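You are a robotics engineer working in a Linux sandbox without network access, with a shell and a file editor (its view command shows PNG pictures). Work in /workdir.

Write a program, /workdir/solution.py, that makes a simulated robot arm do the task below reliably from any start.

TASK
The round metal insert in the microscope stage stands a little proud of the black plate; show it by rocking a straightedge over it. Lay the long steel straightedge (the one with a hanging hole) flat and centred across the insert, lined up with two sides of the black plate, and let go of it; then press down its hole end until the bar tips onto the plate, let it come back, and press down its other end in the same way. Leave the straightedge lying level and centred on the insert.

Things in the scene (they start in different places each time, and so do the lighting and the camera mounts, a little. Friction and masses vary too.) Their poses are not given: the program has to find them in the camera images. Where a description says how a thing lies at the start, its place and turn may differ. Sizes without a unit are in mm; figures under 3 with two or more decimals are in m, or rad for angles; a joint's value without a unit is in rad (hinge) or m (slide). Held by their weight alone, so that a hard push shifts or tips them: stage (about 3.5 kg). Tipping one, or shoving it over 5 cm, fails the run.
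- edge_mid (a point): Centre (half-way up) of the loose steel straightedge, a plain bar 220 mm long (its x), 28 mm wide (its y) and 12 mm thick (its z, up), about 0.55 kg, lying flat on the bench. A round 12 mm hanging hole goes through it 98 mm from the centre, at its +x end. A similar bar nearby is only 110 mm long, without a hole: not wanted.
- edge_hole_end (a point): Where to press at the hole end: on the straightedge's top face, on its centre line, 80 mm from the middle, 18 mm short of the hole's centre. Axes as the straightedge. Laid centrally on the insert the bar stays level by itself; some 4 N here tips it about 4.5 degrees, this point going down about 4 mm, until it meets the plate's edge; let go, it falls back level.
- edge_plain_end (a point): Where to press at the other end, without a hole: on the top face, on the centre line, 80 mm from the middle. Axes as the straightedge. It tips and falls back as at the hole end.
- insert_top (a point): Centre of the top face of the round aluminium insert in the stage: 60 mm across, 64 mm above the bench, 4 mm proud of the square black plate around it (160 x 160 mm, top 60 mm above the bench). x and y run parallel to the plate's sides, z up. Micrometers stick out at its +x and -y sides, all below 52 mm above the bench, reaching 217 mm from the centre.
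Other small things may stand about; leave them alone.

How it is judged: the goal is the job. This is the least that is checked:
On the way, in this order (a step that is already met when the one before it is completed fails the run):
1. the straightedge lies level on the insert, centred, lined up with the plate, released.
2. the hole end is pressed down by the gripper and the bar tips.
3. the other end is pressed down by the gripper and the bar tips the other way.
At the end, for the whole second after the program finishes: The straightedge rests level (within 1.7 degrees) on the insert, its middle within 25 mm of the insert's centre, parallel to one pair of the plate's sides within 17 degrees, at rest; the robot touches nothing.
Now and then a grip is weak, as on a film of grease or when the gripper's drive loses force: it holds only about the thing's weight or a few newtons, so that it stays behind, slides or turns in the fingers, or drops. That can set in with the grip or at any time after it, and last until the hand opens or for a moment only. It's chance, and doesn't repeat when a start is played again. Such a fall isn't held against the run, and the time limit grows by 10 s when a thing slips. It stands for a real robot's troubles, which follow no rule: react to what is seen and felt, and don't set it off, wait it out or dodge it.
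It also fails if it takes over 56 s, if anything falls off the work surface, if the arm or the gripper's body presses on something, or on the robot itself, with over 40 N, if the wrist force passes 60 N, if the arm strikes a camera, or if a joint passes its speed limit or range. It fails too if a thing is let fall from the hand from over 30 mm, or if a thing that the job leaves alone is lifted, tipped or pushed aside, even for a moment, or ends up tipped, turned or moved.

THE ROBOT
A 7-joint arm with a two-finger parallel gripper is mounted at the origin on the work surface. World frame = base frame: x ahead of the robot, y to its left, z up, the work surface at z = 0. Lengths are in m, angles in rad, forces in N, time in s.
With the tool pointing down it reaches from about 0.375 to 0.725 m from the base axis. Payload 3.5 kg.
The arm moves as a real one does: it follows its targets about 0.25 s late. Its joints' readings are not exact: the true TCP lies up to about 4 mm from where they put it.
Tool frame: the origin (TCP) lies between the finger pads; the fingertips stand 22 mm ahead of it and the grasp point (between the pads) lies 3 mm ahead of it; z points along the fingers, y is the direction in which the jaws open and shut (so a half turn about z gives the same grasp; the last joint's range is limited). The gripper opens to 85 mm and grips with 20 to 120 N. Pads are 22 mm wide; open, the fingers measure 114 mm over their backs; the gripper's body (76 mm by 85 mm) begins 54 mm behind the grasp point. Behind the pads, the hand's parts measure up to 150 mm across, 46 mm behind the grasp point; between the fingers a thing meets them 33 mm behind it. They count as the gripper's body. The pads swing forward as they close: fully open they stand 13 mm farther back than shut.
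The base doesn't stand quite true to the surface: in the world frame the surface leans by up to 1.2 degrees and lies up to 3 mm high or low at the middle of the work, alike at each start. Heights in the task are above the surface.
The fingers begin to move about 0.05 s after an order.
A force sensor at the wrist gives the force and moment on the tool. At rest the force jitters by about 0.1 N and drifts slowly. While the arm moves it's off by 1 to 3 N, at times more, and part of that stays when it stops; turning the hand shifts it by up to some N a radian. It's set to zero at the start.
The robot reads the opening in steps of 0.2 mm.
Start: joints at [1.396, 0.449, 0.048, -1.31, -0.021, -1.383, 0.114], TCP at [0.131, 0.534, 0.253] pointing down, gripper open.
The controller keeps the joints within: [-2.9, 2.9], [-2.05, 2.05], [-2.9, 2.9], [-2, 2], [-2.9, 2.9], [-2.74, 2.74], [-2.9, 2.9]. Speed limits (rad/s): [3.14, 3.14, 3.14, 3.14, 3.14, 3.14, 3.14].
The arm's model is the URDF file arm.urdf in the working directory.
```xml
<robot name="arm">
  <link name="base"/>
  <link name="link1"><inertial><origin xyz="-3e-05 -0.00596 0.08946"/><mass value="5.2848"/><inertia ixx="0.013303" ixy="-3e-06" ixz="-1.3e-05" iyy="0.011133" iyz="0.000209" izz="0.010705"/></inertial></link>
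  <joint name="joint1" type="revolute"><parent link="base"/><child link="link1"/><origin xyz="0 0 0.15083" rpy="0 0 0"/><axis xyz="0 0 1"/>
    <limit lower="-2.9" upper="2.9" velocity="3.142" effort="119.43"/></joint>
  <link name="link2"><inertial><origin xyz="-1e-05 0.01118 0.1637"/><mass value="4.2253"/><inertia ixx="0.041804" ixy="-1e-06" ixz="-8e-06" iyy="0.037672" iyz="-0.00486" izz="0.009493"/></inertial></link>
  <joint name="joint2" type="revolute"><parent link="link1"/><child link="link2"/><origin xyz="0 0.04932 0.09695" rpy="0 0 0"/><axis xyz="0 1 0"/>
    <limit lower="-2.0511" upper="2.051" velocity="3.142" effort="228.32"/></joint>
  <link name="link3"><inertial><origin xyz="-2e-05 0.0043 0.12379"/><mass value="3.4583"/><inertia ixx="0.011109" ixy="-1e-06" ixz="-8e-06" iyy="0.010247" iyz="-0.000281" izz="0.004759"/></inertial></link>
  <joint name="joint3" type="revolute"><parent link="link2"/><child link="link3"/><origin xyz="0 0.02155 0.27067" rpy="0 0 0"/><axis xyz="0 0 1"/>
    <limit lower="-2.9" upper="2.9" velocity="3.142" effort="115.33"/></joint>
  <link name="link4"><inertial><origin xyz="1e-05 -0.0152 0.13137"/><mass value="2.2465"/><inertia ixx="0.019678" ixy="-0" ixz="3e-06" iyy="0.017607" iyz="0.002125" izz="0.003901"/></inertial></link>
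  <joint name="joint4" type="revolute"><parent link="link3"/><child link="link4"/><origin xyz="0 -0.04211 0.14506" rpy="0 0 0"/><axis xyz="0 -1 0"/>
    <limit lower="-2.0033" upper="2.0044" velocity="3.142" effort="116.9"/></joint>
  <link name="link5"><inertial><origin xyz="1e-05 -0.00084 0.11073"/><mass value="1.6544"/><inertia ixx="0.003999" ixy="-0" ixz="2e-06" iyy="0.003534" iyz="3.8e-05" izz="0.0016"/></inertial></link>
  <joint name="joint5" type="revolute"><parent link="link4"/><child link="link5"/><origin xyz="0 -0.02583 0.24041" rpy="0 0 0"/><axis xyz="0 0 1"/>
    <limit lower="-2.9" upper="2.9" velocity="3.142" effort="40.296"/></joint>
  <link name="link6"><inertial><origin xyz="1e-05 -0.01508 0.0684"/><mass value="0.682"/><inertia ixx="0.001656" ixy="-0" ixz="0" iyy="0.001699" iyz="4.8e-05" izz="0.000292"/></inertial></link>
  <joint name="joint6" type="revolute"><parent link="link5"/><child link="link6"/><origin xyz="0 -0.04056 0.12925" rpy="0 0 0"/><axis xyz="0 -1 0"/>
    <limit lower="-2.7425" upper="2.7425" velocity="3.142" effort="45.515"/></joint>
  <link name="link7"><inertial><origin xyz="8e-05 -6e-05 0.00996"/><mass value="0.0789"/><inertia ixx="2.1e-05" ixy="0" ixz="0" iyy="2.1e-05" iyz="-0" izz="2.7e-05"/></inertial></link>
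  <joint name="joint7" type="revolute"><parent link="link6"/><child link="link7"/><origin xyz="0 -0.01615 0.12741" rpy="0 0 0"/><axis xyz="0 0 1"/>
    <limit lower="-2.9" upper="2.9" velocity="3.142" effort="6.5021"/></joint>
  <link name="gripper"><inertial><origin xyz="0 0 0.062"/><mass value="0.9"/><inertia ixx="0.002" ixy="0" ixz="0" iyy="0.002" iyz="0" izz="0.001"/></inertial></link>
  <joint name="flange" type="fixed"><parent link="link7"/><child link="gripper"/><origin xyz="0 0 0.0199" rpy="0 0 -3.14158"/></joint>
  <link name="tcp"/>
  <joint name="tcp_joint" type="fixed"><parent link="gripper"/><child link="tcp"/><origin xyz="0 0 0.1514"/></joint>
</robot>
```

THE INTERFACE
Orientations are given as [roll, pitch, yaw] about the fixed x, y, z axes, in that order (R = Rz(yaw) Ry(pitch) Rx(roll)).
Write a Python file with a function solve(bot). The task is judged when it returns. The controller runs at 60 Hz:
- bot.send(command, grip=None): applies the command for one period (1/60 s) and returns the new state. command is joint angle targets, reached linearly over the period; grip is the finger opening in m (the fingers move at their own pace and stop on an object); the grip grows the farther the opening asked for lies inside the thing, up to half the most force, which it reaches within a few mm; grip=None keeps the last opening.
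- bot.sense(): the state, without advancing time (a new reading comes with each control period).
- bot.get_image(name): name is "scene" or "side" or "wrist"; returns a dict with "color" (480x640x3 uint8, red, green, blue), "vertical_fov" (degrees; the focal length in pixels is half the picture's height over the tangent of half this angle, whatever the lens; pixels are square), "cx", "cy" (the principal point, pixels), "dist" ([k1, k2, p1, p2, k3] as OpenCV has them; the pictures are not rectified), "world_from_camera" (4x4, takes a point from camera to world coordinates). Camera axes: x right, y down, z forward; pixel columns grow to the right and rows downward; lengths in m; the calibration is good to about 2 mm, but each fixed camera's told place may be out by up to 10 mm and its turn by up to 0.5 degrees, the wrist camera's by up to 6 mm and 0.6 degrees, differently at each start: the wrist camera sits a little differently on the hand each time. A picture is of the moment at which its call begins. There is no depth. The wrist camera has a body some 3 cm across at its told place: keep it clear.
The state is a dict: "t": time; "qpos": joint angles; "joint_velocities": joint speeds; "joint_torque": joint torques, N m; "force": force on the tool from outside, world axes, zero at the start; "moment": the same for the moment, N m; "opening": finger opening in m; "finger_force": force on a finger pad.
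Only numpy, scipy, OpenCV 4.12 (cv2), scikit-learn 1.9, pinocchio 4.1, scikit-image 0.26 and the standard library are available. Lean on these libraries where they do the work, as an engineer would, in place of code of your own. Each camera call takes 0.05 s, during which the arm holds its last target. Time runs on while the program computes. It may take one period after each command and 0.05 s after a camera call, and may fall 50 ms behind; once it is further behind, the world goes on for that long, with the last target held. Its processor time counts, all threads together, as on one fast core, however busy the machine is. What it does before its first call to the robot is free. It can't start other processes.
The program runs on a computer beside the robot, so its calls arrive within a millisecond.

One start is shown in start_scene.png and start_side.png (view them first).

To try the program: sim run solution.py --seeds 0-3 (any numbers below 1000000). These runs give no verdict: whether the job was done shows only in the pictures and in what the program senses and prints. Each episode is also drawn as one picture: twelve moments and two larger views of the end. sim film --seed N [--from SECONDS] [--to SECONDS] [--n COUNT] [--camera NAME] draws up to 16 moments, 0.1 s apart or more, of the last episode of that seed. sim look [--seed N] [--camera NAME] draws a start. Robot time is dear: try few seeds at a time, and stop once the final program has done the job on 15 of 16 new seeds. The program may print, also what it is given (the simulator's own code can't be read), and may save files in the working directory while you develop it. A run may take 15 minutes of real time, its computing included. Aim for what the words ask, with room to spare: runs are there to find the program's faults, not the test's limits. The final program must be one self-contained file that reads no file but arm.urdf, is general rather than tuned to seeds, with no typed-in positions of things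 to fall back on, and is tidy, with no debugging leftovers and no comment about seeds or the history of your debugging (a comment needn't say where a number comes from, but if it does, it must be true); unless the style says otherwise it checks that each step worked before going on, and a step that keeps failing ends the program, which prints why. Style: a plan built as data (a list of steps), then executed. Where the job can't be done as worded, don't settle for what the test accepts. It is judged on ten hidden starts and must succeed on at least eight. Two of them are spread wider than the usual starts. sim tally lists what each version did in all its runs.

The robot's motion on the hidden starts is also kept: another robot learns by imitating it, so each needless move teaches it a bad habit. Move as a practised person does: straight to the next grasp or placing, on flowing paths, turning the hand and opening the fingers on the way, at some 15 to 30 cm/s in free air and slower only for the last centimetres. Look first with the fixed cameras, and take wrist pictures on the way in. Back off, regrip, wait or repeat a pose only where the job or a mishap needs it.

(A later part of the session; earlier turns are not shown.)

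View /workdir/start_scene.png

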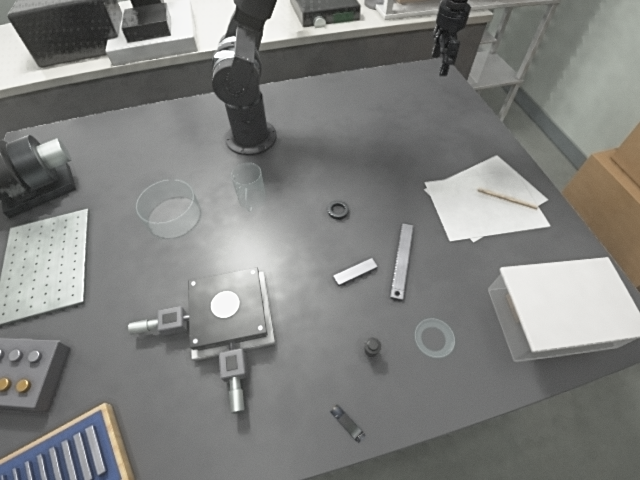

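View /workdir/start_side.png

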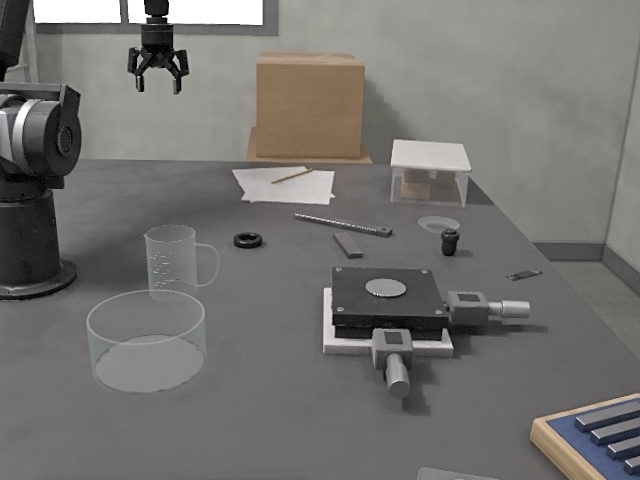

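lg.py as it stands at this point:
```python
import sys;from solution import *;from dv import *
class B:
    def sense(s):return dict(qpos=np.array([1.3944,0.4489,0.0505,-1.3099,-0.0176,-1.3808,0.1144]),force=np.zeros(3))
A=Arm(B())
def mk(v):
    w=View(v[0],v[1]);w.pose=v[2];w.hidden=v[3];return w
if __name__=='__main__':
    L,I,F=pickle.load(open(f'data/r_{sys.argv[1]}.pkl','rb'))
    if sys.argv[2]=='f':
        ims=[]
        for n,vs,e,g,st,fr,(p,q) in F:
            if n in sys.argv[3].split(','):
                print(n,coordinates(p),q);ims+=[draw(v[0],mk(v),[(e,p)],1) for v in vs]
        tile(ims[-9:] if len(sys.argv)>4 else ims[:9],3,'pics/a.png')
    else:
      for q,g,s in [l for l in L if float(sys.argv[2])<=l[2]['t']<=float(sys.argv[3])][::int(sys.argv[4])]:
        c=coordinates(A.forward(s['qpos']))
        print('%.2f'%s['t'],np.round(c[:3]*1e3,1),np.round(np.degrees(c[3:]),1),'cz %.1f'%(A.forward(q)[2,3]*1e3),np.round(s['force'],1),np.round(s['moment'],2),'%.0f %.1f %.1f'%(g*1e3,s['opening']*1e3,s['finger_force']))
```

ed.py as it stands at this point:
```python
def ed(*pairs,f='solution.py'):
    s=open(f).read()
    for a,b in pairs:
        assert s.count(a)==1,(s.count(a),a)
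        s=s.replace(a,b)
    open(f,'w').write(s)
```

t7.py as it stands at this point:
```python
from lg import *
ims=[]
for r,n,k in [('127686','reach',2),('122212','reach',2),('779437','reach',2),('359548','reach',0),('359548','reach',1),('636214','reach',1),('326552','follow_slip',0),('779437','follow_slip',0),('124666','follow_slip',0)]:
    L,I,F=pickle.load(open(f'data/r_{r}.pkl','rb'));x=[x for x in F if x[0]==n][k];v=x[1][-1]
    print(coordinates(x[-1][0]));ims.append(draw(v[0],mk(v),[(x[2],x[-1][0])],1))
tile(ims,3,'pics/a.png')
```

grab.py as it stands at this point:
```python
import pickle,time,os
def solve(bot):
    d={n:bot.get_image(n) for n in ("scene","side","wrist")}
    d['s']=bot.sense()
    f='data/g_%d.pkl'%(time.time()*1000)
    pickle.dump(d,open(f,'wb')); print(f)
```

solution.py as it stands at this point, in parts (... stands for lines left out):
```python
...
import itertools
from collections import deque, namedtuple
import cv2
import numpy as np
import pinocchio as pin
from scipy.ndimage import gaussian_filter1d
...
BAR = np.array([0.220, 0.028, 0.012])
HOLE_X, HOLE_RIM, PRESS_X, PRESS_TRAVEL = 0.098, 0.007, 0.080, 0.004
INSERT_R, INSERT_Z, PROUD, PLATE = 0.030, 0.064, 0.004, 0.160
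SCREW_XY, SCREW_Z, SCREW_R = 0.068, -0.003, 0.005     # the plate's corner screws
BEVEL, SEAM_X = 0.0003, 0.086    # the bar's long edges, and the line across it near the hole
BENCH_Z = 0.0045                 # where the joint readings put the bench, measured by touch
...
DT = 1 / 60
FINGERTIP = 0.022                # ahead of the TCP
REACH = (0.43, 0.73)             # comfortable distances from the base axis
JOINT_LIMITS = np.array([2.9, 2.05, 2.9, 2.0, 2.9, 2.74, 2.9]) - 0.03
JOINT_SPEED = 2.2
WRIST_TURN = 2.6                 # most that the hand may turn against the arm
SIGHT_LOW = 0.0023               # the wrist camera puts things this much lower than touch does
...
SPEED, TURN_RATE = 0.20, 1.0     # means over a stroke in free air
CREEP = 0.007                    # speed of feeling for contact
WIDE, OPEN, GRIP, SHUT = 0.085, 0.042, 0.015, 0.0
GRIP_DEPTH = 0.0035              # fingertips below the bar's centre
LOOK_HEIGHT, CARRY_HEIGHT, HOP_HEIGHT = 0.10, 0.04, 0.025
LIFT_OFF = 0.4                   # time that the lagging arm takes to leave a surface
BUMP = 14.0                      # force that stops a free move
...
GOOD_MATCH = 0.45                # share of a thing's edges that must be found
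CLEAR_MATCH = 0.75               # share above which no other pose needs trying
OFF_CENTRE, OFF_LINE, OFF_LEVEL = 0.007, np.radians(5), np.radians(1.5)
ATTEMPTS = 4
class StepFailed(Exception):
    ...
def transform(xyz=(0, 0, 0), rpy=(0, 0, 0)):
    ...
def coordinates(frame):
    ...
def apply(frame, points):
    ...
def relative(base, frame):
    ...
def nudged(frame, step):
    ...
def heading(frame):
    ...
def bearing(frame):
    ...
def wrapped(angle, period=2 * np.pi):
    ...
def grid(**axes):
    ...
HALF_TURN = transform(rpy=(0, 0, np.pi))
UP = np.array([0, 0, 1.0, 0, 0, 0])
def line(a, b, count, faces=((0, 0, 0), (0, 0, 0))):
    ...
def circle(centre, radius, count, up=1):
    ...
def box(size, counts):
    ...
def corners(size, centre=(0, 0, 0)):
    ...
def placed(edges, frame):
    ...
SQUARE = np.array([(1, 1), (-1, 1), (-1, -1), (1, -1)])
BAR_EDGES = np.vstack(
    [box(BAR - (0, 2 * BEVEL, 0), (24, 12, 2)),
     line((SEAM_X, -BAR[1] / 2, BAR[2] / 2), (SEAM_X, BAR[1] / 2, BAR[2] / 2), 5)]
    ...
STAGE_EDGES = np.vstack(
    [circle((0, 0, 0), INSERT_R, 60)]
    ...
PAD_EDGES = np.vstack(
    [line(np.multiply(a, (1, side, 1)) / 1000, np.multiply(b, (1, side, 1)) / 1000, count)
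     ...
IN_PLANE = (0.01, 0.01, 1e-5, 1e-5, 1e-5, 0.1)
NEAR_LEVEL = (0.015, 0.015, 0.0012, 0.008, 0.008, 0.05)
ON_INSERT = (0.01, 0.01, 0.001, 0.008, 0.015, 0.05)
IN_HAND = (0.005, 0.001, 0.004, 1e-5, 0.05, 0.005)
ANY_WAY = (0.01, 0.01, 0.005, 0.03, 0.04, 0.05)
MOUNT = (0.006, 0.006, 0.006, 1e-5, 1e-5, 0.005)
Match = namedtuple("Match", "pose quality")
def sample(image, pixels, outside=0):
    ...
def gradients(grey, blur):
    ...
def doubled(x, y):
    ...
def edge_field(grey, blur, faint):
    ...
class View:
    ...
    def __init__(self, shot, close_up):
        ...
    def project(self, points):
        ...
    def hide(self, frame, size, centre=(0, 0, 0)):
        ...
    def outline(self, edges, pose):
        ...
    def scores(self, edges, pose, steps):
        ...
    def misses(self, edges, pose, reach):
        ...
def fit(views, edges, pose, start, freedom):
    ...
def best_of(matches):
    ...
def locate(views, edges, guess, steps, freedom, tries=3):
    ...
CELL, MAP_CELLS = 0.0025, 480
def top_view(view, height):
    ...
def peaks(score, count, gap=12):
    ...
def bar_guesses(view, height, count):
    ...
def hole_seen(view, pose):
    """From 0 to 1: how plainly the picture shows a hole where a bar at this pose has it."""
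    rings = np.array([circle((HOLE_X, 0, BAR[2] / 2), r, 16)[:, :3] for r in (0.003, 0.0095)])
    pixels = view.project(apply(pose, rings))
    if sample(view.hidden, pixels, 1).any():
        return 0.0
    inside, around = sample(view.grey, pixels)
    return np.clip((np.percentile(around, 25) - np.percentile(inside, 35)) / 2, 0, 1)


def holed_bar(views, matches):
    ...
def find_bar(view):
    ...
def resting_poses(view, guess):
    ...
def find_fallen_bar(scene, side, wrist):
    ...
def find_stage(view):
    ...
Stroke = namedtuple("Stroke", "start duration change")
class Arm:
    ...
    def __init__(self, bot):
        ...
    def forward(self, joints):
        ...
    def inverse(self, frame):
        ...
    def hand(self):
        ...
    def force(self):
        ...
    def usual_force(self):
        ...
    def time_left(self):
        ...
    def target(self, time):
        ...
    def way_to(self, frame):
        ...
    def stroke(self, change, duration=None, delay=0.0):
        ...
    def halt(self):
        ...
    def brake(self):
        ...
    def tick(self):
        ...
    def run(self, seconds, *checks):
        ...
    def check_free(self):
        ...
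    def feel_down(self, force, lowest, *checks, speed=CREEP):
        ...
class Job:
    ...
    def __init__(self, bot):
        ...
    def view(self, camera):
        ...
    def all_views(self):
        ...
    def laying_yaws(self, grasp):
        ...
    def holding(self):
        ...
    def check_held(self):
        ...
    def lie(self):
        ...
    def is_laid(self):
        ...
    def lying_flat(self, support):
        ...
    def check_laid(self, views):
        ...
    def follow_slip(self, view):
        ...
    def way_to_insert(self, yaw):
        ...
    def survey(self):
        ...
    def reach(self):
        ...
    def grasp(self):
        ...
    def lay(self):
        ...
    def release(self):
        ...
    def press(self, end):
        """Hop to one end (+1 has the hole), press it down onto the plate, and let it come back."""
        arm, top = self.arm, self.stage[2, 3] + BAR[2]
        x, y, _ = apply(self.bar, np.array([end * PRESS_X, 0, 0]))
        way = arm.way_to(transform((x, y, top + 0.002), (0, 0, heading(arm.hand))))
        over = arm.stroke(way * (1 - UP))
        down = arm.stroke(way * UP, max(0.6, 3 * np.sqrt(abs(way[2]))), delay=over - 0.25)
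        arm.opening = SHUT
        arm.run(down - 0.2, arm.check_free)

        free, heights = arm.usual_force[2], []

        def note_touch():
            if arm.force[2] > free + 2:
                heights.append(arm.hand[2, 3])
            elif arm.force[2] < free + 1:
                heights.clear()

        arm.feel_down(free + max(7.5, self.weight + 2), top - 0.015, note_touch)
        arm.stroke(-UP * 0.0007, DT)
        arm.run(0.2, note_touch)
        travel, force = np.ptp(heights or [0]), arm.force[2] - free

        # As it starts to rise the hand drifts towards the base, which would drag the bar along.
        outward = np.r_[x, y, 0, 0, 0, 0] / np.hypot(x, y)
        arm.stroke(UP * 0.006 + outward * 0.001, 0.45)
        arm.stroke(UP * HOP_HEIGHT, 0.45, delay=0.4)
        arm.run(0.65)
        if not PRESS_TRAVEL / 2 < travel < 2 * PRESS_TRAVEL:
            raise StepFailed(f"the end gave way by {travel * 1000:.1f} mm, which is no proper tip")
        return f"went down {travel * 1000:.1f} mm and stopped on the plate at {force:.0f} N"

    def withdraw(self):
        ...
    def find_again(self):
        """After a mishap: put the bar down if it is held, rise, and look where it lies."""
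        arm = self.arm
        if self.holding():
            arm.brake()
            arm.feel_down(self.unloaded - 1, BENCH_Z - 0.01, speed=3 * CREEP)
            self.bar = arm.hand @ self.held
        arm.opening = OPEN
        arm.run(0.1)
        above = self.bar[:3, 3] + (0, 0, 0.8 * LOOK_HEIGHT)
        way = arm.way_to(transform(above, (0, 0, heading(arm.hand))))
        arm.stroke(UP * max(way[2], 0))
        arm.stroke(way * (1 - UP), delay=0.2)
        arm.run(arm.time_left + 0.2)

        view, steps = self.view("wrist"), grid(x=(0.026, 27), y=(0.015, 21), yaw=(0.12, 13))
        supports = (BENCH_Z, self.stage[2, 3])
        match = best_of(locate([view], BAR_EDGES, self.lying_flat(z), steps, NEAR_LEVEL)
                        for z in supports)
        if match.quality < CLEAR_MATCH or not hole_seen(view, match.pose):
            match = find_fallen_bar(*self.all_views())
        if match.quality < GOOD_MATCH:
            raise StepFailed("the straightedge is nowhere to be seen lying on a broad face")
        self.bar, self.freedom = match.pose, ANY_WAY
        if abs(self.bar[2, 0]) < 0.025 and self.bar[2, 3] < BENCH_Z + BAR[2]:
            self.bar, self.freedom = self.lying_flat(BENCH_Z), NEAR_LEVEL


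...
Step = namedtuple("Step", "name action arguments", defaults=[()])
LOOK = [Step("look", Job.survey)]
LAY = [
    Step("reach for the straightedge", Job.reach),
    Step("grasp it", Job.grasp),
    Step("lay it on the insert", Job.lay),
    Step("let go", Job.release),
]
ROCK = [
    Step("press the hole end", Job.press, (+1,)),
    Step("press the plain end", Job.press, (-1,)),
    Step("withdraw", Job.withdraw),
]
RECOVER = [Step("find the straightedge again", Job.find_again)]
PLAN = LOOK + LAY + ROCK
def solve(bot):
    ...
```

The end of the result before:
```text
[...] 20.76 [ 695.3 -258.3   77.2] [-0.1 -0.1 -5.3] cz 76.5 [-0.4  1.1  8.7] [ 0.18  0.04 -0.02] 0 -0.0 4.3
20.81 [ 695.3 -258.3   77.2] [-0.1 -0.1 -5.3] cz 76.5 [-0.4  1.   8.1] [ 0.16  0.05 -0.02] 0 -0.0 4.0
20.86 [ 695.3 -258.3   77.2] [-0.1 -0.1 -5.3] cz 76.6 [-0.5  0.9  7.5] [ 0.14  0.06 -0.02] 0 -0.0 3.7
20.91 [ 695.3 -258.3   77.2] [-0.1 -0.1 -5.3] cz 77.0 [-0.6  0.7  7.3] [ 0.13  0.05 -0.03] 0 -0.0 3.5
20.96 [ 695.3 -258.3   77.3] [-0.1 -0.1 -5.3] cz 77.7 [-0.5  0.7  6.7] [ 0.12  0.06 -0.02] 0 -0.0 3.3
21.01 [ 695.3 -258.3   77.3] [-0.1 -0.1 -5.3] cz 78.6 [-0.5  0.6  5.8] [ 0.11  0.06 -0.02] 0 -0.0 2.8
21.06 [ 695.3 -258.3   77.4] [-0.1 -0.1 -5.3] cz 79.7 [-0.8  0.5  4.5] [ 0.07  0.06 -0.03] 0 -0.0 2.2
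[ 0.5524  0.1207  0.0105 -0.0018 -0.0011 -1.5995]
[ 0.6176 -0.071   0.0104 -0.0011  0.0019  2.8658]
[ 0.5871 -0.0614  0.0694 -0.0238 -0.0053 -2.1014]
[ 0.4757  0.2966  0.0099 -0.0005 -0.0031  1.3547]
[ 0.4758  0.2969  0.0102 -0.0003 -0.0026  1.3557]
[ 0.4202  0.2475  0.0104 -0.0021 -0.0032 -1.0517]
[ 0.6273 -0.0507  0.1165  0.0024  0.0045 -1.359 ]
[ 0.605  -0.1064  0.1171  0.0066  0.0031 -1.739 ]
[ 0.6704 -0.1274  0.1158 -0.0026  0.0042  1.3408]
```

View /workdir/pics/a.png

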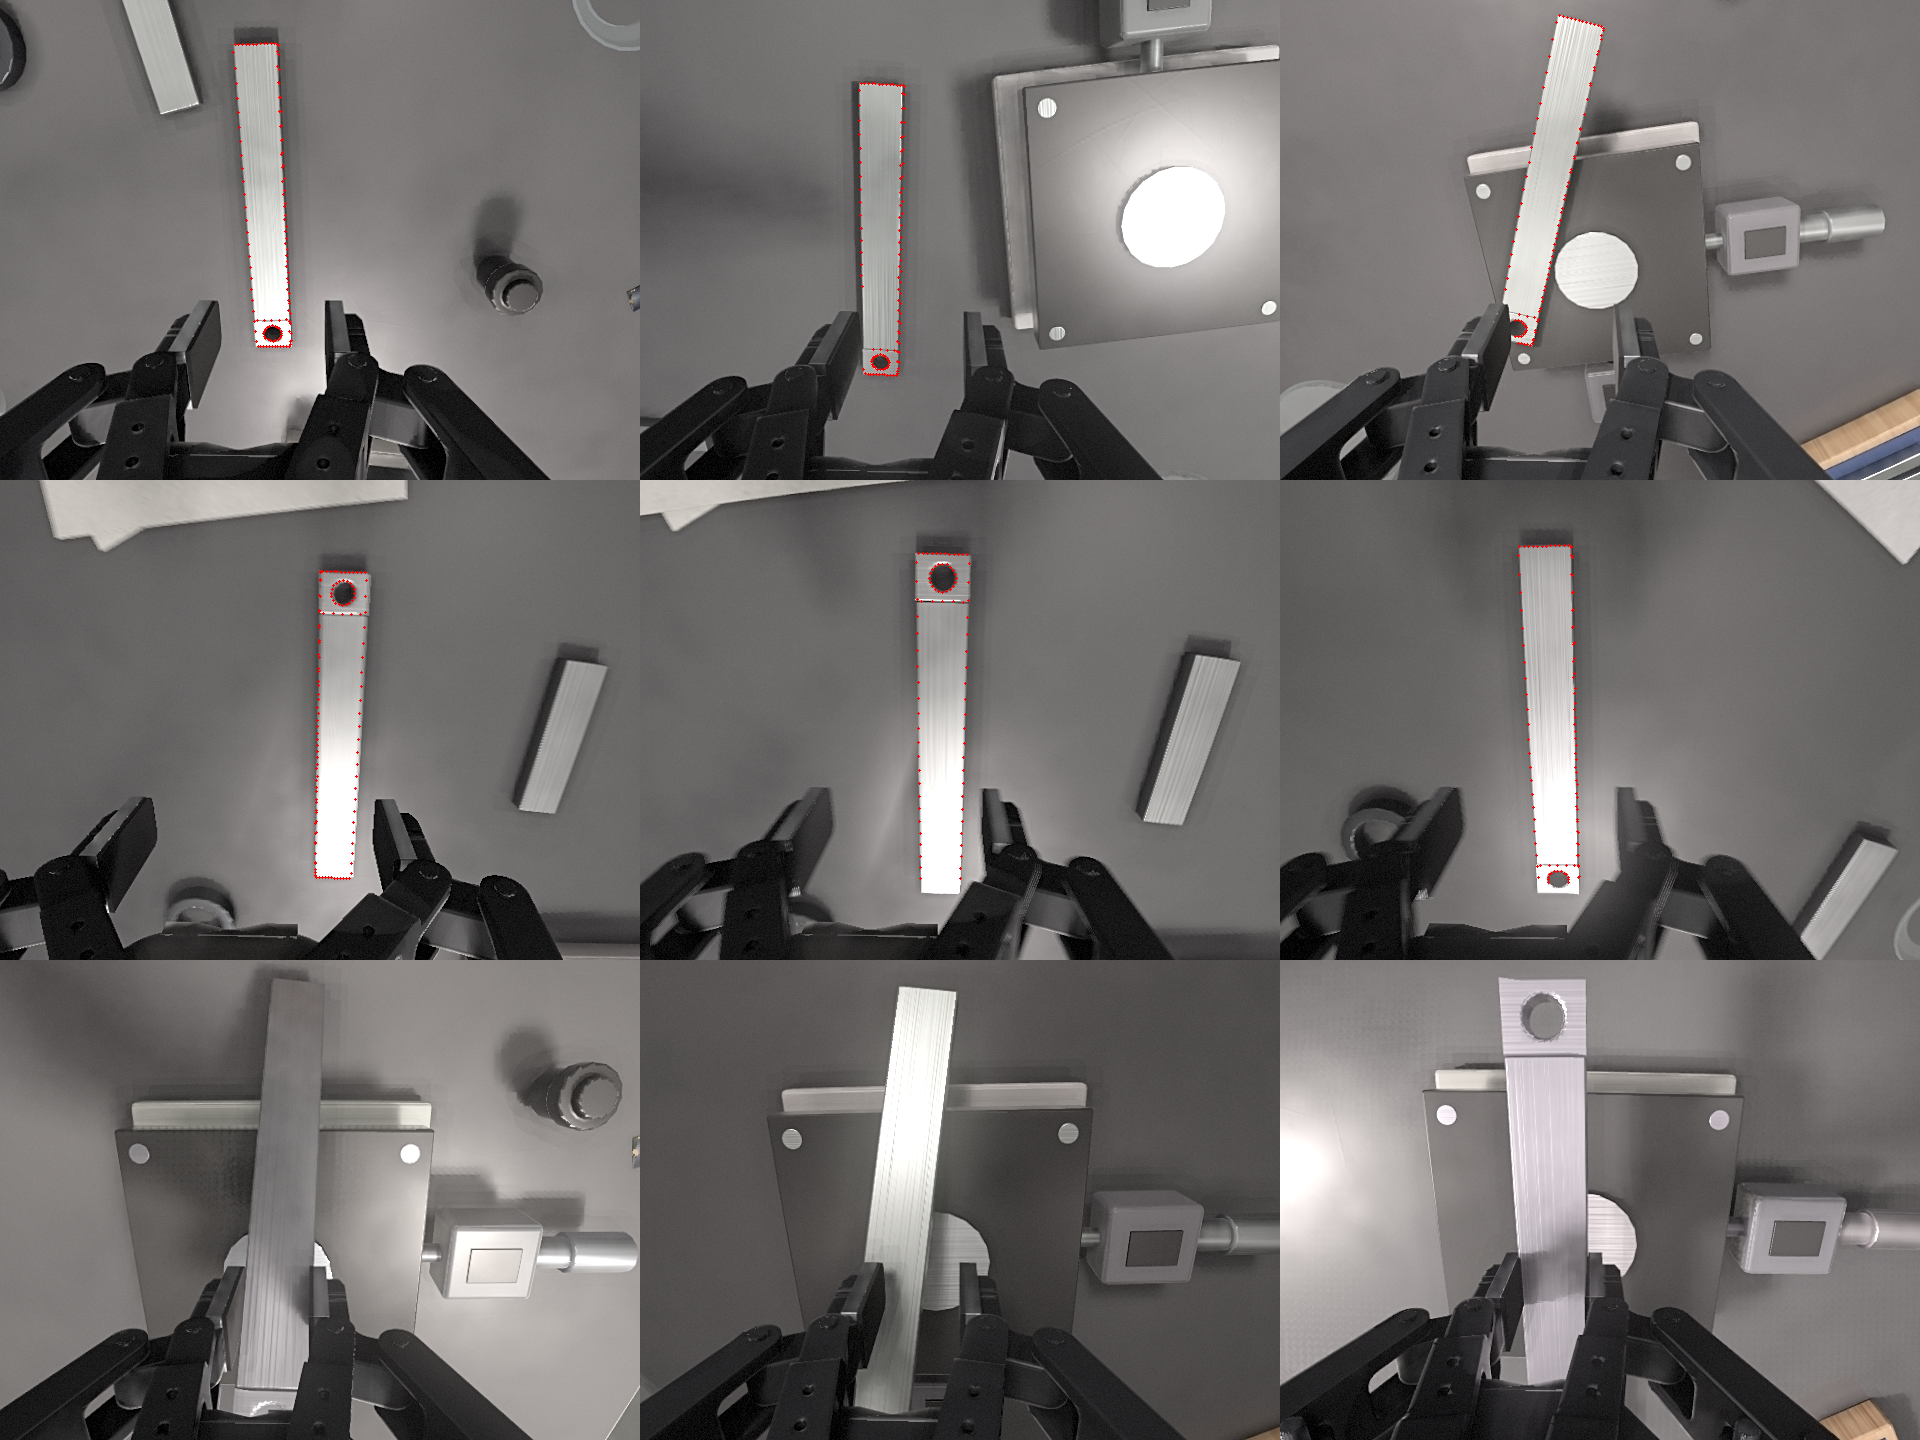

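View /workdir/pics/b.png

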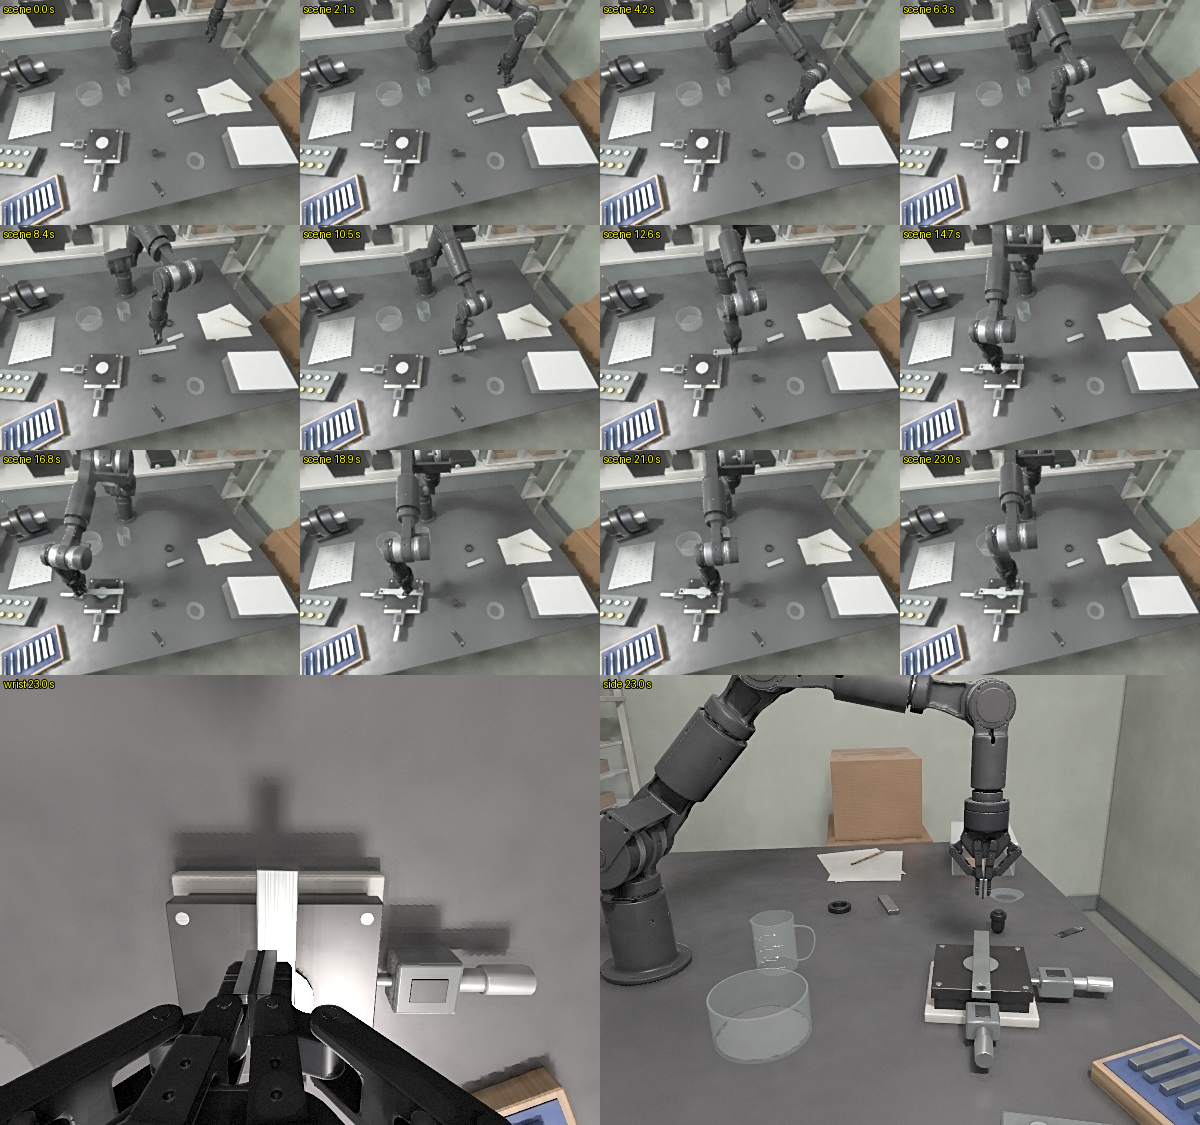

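```bash
cd /workdir; cat > t8.py <<'E'
from lg import *;import glob
for f in sorted(glob.glob('data/r_*')):
    L,I,F=pickle.load(open(f,'rb'));st=[x for x in F if x[0]=='lay'][-1][-1][0]
    P=np.array([[s['t'],A.forward(s['qpos'])[2,3]] for q,g,s in L if g==0 and s['force'][2]>6]);m=P[:,0]<P[:,0].min()+1.5
    print(f,np.round([(st[2,3]+.012-P[k,1].min())*1e3 for k in(m,~m)],1),round(st[2,3]*1e3,1))
E
python3 t8.py; sed -i "s/time.time()\*1000/time.time()*1e6/" grab.py; sim run grab.py --seeds 100-147 >/dev/null; cat > t9.py <<'E'
from lg import *;import glob
ims=[]
for f in sorted(glob.glob('data/g_*')):
    d=pickle.load(open(f,'rb'));v=View(d['scene'],False)
    steps = grid(x=(0.008, 9), y=(0.004, 7), yaw=(0.04, 7))
    M=[locate([v], BAR_EDGES, p, steps, IN_PLANE, tries=1) for g in bar_guesses(v,.012,4) for p in (g,g@HALF_TURN)]
    sc=np.array([m.quality+.25*hole_seen(v,m.pose) for m in M]);b=M[sc.argmax()];s=find_stage(v)
    w=View(d['wrist'],True);p=locate([w],PAD_EDGES,A.hand,grid(x=(0.009, 15), y=(0.009, 15), z=(0.008, 11)),MOUNT)
    print(sc.argmax(),'q%.2f'%b.quality,np.round(np.sort(sc)[::-1][:2],2),np.round(b.pose[:2,3],2),'st %.2f'%s.quality,np.round(s.pose[:2,3],2),'pad %.2f'%p.quality,np.round(relative(A.hand,p.pose)[:3,3]*1e3,1))
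    ims.append(draw(d['scene'],v,[(BAR_EDGES[::3],b.pose)],2,(230,230)))
tile(ims,8,'pics/a.png')
E
python3 t9.py
```

View /workdir/pics/a.png

```text
data/r_051674.pkl [4.1 4.6] 67.3
data/r_122212.pkl [5.1 3. ] 68.2
data/r_124666.pkl [2.8 3.8] 68.6
data/r_127686.pkl [4.  3.2] 68.0
data/r_326552.pkl [3.6 3.3] 68.3
data/r_359548.pkl [3.8 5. ] 69.3
data/r_381292.pkl [3.9 4.4] 67.6
data/r_413169.pkl [4.1 3.8] 67.7
data/r_636214.pkl [4.7 3.6] 67.0
data/r_779437.pkl [3.9 3.1] 67.9
data/r_810407.pkl [4.7 4.1] 67.3
data/r_853581.pkl [5.2 3.9] 67.9
1 q0.93 [1.18 0.8 ] [0.58 0.24] st 0.74 [ 0.65 -0.2 ] pad 0.86 [-2.8 -3.1  2. ]
0 q0.71 [0.96 0.8 ] [0.43 0.19] st 0.82 [ 0.47 -0.29] pad 0.84 [-2.6 -5.2 -0.2]
0 q0.86 [1.11 0.71] [0.59 0.12] st 0.89 [ 0.59 -0.2 ] pad 0.86 [ 1.6 -1.8 -5.5]
0 q0.71 [0.96 0.61] [0.52 0.15] st 0.79 [ 0.6  -0.26] pad 0.86 [-3.9 -1.9  0.7]
0 q0.91 [1.16 0.78] [0.63 0.14] st 0.86 [ 0.46 -0.15] pad 0.82 [ 0.8 -7.9  0.7]
0 q0.86 [1.11 0.75] [0.43 0.31] st 0.96 [ 0.58 -0.04] pad 0.92 [-3.2 -1.   1.3]
1 q0.93 [1.18 0.82] [0.46 0.33] st 0.92 [ 0.53 -0.1 ] pad 0.87 [ 0.3 -3.3  2.3]
0 q0.76 [1.01 0.66] [0.64 0.17] st 0.87 [ 0.48 -0.26] pad 0.72 [-0.6 -4.3 -1.5]
1 q0.75 [1.   0.59] [0.43 0.23] st 0.73 [ 0.66 -0.15] pad 0.86 [ 1.3 -7.9  0.5]
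0 q0.85 [1.1  0.75] [0.49 0.35] st 0.76 [ 0.63 -0.04] pad 0.91 [-3.5 -2.6  3.3]
0 q0.90 [1.15 0.77] [0.53 0.18] st 0.81 [ 0.66 -0.03] pad 0.84 [-4.5 -1.9 -3. ]
1 q0.82 [1.07 0.73] [0.47 0.3 ] st 0.89 [ 0.5  -0.13] pad 0.86 [-2.3 -3.7  0.7]
0 q0.85 [1.1  0.83] [0.56 0.17] st 0.87 [ 0.41 -0.22] pad 0.75 [ 4.8 -2.9 -0.3]
0 q0.71 [0.96 0.62] [0.48 0.28] st 0.73 [ 0.49 -0.23] pad 0.81 [ 0.5 -6.   1.2]
1 q0.85 [1.1  0.79] [0.52 0.23] st 0.87 [ 0.54 -0.22] pad 0.82 [-2.5 -2.7 -3. ]
0 q0.90 [1.15 0.77] [0.54 0.27] st 0.89 [ 0.45 -0.21] pad 0.89 [ 1.7 -2.3 -5.9]
1 q0.76 [1.01 0.62] [0.6  0.12] st 0.88 [ 0.5  -0.16] pad 0.83 [ 4.6  0.7 -1.6]
1 q0.85 [1.1 0.7] [0.56 0.3 ] st 0.82 [ 0.64 -0.16] pad 0.84 [ 1.6 -2.7 -5.7]
0 q0.83 [1.08 0.8 ] [0.51 0.36] st 0.78 [ 0.54 -0.22] pad 0.61 [ 0.7 -0.4 -2.4]
1 q0.70 [0.95 0.72] [0.5  0.09] st 0.84 [ 0.67 -0.12] pad 0.78 [-5.5 -3.8  2.9]
1 q0.73 [0.98 0.6 ] [0.57 0.21] st 0.75 [ 0.62 -0.25] pad 0.81 [ 3.3 -6.2  1.8]
0 q0.84 [1.09 0.77] [0.39 0.34] st 0.78 [ 0.51 -0.29] pad 0.94 [ 0.5  0.4 -1.6]
0 q0.81 [1.06 0.68] [0.64 0.17] st 0.84 [ 0.49 -0.15] pad 0.88 [-1.2 -1.9  2.4]
0 q0.85 [1.1  0.72] [0.57 0.24] st 0.74 [ 0.54 -0.22] pad 0.88 [-2.1 -3.5 -3.2]
1 q0.88 [1.13 0.76] [0.41 0.41] st 0.92 [ 0.55 -0.02] pad 0.90 [-4.3 -3.  -1.7]
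1 q0.83 [1.08 0.65] [0.67 0.15] st 0.83 [ 0.64 -0.2 ] pad 0.84 [ 0.3 -4.6  0.6]
1 q0.77 [1.02 0.66] [0.54 0.19] st 0.93 [ 0.54 -0.14] pad 0.92 [-1.7 -0.4 -0.5]
0 q0.81 [1.06 0.65] [0.41 0.16] st 0.89 [ 0.56 -0.12] pad 0.81 [-2.2 -1.  -2.1]
1 q0.82 [1.07 0.79] [0.44 0.35] st 0.69 [ 0.44 -0.06] pad 0.85 [ 4.1 -5.8  0.1]
1 q0.90 [1.15 0.77] [0.53 0.21] st 0.88 [ 0.61 -0.08] pad 0.77 [-2.5 -0.1 -2.1]
0 q0.79 [1.04 0.6 ] [0.4  0.34] st 0.88 [ 0.47 -0.22] pad 0.81 [-3.4 -7.8 -1.2]
0 q0.83 [1.08 0.77] [0.37 0.31] st 0.71 [ 0.61 -0.25] pad 0.88 [ 1.8 -0.4 -1.6]
0 q0.90 [1.15 0.76] [0.47 0.22] st 0.87 [ 0.42 -0.14] pad 0.84 [ 0.3 -4.9  2. ]
0 q0.68 [0.93 0.57] [0.61 0.19] st 0.87 [ 0.5  -0.11] pad 0.77 [ 3.5 -2.4  2. ]
0 q0.79 [1.04 0.67] [0.49 0.3 ] st 0.90 [ 0.48 -0.15] pad 0.69 [-2.  -0.7 -5.2]
1 q0.72 [0.97 0.56] [0.54 0.17] st 0.86 [ 0.54 -0.08] pad 0.76 [ 2.8  1.6 -2.9]
1 q0.70 [0.95 0.55] [0.58 0.29] st 0.95 [ 0.44 -0.09] pad 0.90 [ 5.  -4.5 -1. ]
1 q0.94 [1.19 0.79] [0.55 0.2 ] st 0.78 [ 0.44 -0.25] pad 0.87 [ 1.3  2.2 -2.5]
1 q0.73 [0.98 0.58] [0.52 0.36] st 0.82 [ 0.64 -0.23] pad 0.90 [-3.2 -0.9  1.9]
1 q0.92 [1.17 0.77] [0.53 0.2 ] st 0.84 [ 0.55 -0.03] pad 0.76 [2.3 4.4 0.7]
1 q0.80 [1.05 0.69] [0.43 0.35] st 0.80 [ 0.65 -0.1 ] pad 0.82 [ 0.1 -1.   2. ]
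1 q0.85 [1.1  0.73] [0.51 0.3 ] st 0.73 [ 0.57 -0.02] pad 0.70 [-2.9 -3.9  4.1]
0 q0.73 [0.98 0.74] [0.39 0.35] st 0.91 [ 0.46 -0.28] pad 0.71 [-3.8 -4.5  1.6]
1 q0.67 [0.92 0.59] [0.6  0.19] st 0.82 [ 0.49 -0.07] pad 0.80 [-1.7 -3.5 -4.1]
1 q0.69 [0.94 0.59] [0.58 0.18] st 0.74 [ 0.5  -0.25] pad 0.66 [ 0.5 -1.  -6. ]
1 q0.68 [0.93 0.6 ] [0.52 0.26] st 0.80 [ 0.57 -0.25] pad 0.84 [-2.8 -3.5  4.8]
1 q0.78 [1.03 0.64] [0.51 0.18] st 0.77 [ 0.55 -0.17] pad 0.79 [-3.  -7.4  0. ]
1 q0.87 [1.12 0.75] [0.4  0.16] st 0.88 [ 0.66 -0.18] pad 0.79 [-0.8 -3.9 -4.9]
```

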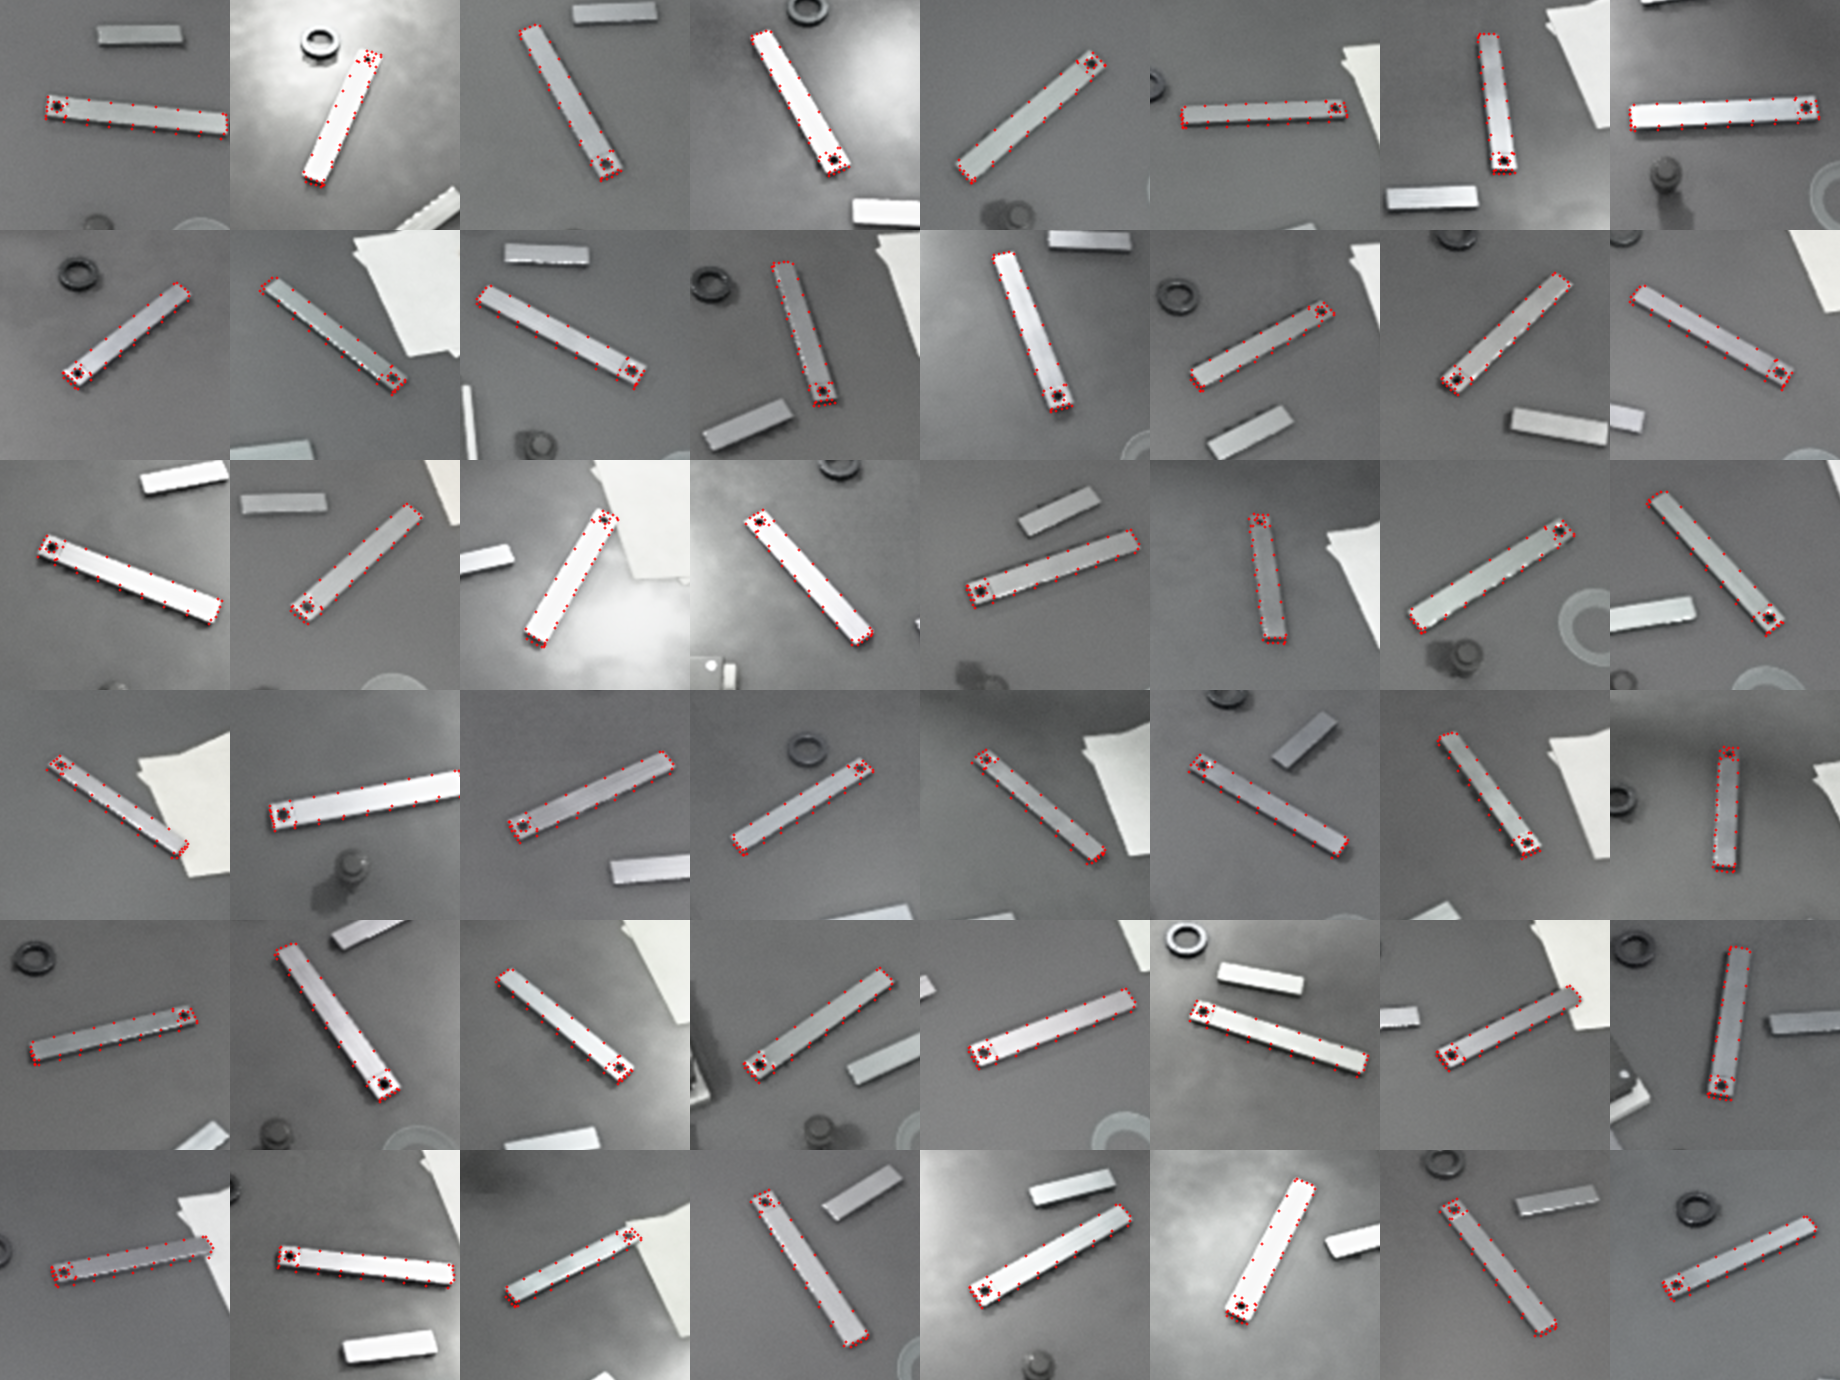

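```bash
cd /workdir; python3 - <<'E'
from ed import ed
s=open('solution.py').read()
def between(a,b): i=s.index(a); return s[i:s.index(b,i)]
ed((between("        free, heights =","        # As it starts"),'''        free = arm.usual_force[2]
        arm.feel_down(free + max(7.5, self.weight + 2), top - 0.015)
        arm.stroke(-UP * 0.0007, DT)                 # keeps the pressure on for a moment
        arm.run(0.2)
        travel, force = top - arm.hand[2, 3], arm.force[2] - free

'''),("PRESS_TRAVEL / 2 < travel","PRESS_TRAVEL / 3 < travel"),
("y=(0.009, 15), z=(0.008, 11)","y=(0.011, 19), z=(0.008, 11)"),
("""        pixels = view.project(apply(pose, rings))"""[4:],"""    pixels = view.project(apply(pose, rings))"""),
("""        if match.quality < CLEAR_MATCH or not hole_seen(view, match.pose):""","""        if match.quality < CLEAR_MATCH or hole_seen(view, match.pose) < 0.3:"""),
)
E
cat > drop.py <<'E'

_J=[];_ji=Job.__init__
def _jinit(s,b): _ji(s,b);_J.append(s)
Job.__init__=_jinit
def _hook(s,g):
    h=abs(s.I[0][2]['world_from_camera'][0,3])*1e8%1e6;j=_J[0];d=.09+(h%97)/97*.09
    if g==GRIP and not hasattr(s,'n') and np.linalg.norm((j.arm.hand-j.stage)[:2,3])<d+.03: s.n=0;_pr('  ** drop',d)
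    if hasattr(s,'n'):
        s.n+=1
        if s.n<10:return .031
    return g
E
mv data/r_* old; cat solution.py tail.py drop.py > devd.py && sim run devd.py --seeds 20-27 | grep -v -e drawn -e printed -e 'look: done' -e 'grasp it: done'| sed 's/<genexp=[0-9.]* //g'
```

```text
seed 20: stopped at 10.73 s: the force at the wrist passed 60 N (10.73 s, 1.51 s of it while the program computed)
  peaks (forces smoothed over 0.04 s; joint_speed as a share of its limit): {'wrist_N': 63.05, 'joint_speed': 0.19}
    4.2 reach for the straightedge: done
      ** drop 0.1737279713138477
    6.7 lay it on the insert failed: the straightedge is not in the fingers
    9.4 find the straightedge again: done
    10.7 reach for the straightedge failed: the hand met something on its way
    data/r_662891.pkl survey=0.80 reach=0.93 reach=0.93 all_vie=0.79 all_vie=0.67 reach=0.64 reach=0.62
seed 21: ran (22.65 s, 1.48 s of it while the program computed)
  peaks (forces smoothed over 0.04 s; joint_speed as a share of its limit): {'wrist_N': 11.3, 'joint_speed': 0.27}
    4.2 reach for the straightedge: done
      ** drop 0.1738448387691655
    6.7 lay it on the insert failed: the straightedge is not in the fingers
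    9.3 find the straightedge again: done
    11.3 reach for the straightedge: done
    14.1 lay it on the insert: done
    14.7 let go: the straightedge lies 0.9 mm off centre, 0.2 deg out of line and 0.2 deg out of level
    17.4 press the hole end: went down 3.7 mm and stopped on the plate at 10 N
    20.6 press the plain end: went down 4.4 mm and stopped on the plate at 10 N
    21.4 withdraw: the straightedge lies 1.6 mm off centre, 1.4 deg out of line and 0.3 deg out of level
    data/r_530098.pkl survey=0.84 reach=0.88 reach=0.85 all_vie=0.70 all_vie=0.63 reach=0.93 reach=0.90 follow_=0.63 lay=0.80 check_l=0.71 all_vie=0.78 all_vie=0.78 check_l=0.73
seed 22: ran (22.47 s, 1.6 s of it while the program computed)
  peaks (forces smoothed over 0.04 s; joint_speed as a share of its limit): {'wrist_N': 13.97, 'joint_speed': 0.47}
    3.9 reach for the straightedge: done
      ** drop 0.16528134411604134
    6.3 lay it on the insert failed: the straightedge is not in the fingers
    9.0 find the straightedge again: done
    10.9 reach for the straightedge: done
    13.7 lay it on the insert: done
    14.3 let go: the straightedge lies 0.3 mm off centre, 0.4 deg out of line and 0.4 deg out of level
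    17.2 press the hole end: went down 4.8 mm and stopped on the plate at 14 N
    20.3 press the plain end: went down 5.0 mm and stopped on the plate at 12 N
    21.1 withdraw: the straightedge lies 1.4 mm off centre, 2.6 deg out of line and 0.4 deg out of level
    data/r_572963.pkl survey=0.89 reach=0.91 reach=0.91 all_vie=0.88 all_vie=0.70 reach=0.92 reach=0.86 follow_=0.64 lay=0.70 check_l=0.79 all_vie=0.88 all_vie=0.60 check_l=0.82
seed 23: ran (26.21 s, 1.43 s of it while the program computed)
  peaks (forces smoothed over 0.04 s; joint_speed as a share of its limit): {'wrist_N': 13.42, 'joint_speed': 0.32}
    4.7 reach for the straightedge: done
    5.4 lay it on the insert failed: the straightedge is not in the fingers
    6.2 find the straightedge again: done
    8.0 reach for the straightedge: done
      ** drop 0.10553773243402698
    9.9 lay it on the insert failed: the straightedge is not in the fingers
    12.3 find the straightedge again: done
    14.5 reach for the straightedge: done
    17.6 lay it on the insert: done
    18.2 let go: the straightedge lies 0.1 mm off centre, 0.0 deg out of line and 0.2 deg out of level
    20.9 press the hole end: went down 3.2 mm and stopped on the plate at 9 N
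    24.1 press the plain end: went down 4.3 mm and stopped on the plate at 10 N
    24.9 withdraw: the straightedge lies 2.9 mm off centre, 0.4 deg out of line and 0.1 deg out of level
    data/r_973993.pkl survey=0.76 reach=0.91 reach=0.87 reach=0.89 reach=0.88 all_vie=0.88 all_vie=0.71 reach=0.90 reach=0.92 follow_=0.67 lay=0.79 check_l=0.74 all_vie=0.85 all_vie=0.69 check_l=0.77
seed 24: ran (24.18 s, 1.77 s of it while the program computed)
  peaks (forces smoothed over 0.04 s; joint_speed as a share of its limit): {'wrist_N': 17.95, 'joint_speed': 0.27}
    4.4 reach for the straightedge: done
      ** drop 0.10033321909222406
    7.5 lay it on the insert failed: the straightedge is not in the fingers
    10.3 find the straightedge again: done
    12.4 reach for the straightedge: done
    15.3 lay it on the insert: done
    15.9 let go: the straightedge lies 1.7 mm off centre, 0.0 deg out of line and 0.0 deg out of level
    18.8 press the hole end: went down 4.1 mm and stopped on the plate at 10 N
    22.1 press the plain end: went down 5.9 mm and stopped on the plate at 15 N
    22.9 withdraw: the straightedge lies 2.4 mm off centre, 1.0 deg out of line and 0.4 deg out of level
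    data/r_951872.pkl survey=0.77 reach=0.94 reach=0.93 all_vie=0.89 all_vie=0.86 reach=0.73 reach=0.70 follow_=0.69 lay=0.80 check_l=0.68 all_vie=0.90 all_vie=0.75 check_l=0.77
seed 25: stopped at 10.96 s: the force at the wrist passed 60 N (10.96 s, 1.61 s of it while the program computed)
  peaks (forces smoothed over 0.04 s; joint_speed as a share of its limit): {'wrist_N': 64.68, 'joint_speed': 0.22}
    4.3 reach for the straightedge: done
      ** drop 0.15700485361144714
    6.9 lay it on the insert failed: the straightedge is not in the fingers
    9.6 find the straightedge again: done
    10.9 reach for the straightedge failed: the hand met something on its way
    data/r_145960.pkl survey=0.80 reach=0.96 reach=0.93 all_vie=0.91 all_vie=0.63 reach=0.51 reach=0.50
seed 26: ran (22.08 s, 1.7 s of it while the program computed)
  peaks (forces smoothed over 0.04 s; joint_speed as a share of its limit): {'wrist_N': 16.11, 'joint_speed': 0.53}
    3.6 reach for the straightedge: done
      ** drop 0.1663410110679484
    6.1 lay it on the insert failed: the straightedge is not in the fingers
    8.9 find the straightedge again: done
    11.0 reach for the straightedge: done
    13.7 lay it on the insert: done
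    14.3 let go: the straightedge lies 1.0 mm off centre, 0.7 deg out of line and 0.2 deg out of level
    17.0 press the hole end: went down 2.6 mm and stopped on the plate at 10 N
    20.0 press the plain end: went down 3.4 mm and stopped on the plate at 9 N
    20.8 withdraw: the straightedge lies 2.5 mm off centre, 2.3 deg out of line and 0.0 deg out of level
    data/r_622143.pkl survey=0.82 reach=0.67 reach=0.72 all_vie=0.86 all_vie=0.69 reach=0.81 reach=0.86 follow_=0.61 lay=0.70 check_l=0.65 all_vie=0.89 all_vie=0.76 check_l=0.80
seed 27: ran (23.1 s, 1.48 s of it while the program computed)
  peaks (forces smoothed over 0.04 s; joint_speed as a share of its limit): {'wrist_N': 18.47, 'joint_speed': 0.28}
    4.1 reach for the straightedge: done
      ** drop 0.1158674684704579
    6.5 lay it on the insert failed: the straightedge is not in the fingers
    9.1 find the straightedge again: done
    11.2 reach for the straightedge: done
    14.2 lay it on the insert: done
    14.8 let go: the straightedge lies 0.4 mm off centre, 0.2 deg out of line and 0.1 deg out of level
    17.7 press the hole end: went down 3.9 mm and stopped on the plate at 10 N
    21.0 press the plain end: went down 5.8 mm and stopped on the plate at 15 N
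    21.8 withdraw: the straightedge lies 1.5 mm off centre, 0.5 deg out of line and 0.1 deg out of level
    data/r_566313.pkl survey=0.83 reach=0.93 reach=0.87 all_vie=0.88 all_vie=0.71 reach=0.96 reach=0.92 follow_=0.79 lay=0.94 check_l=0.72 all_vie=0.81 all_vie=0.84 check_l=0.82
8 run
```

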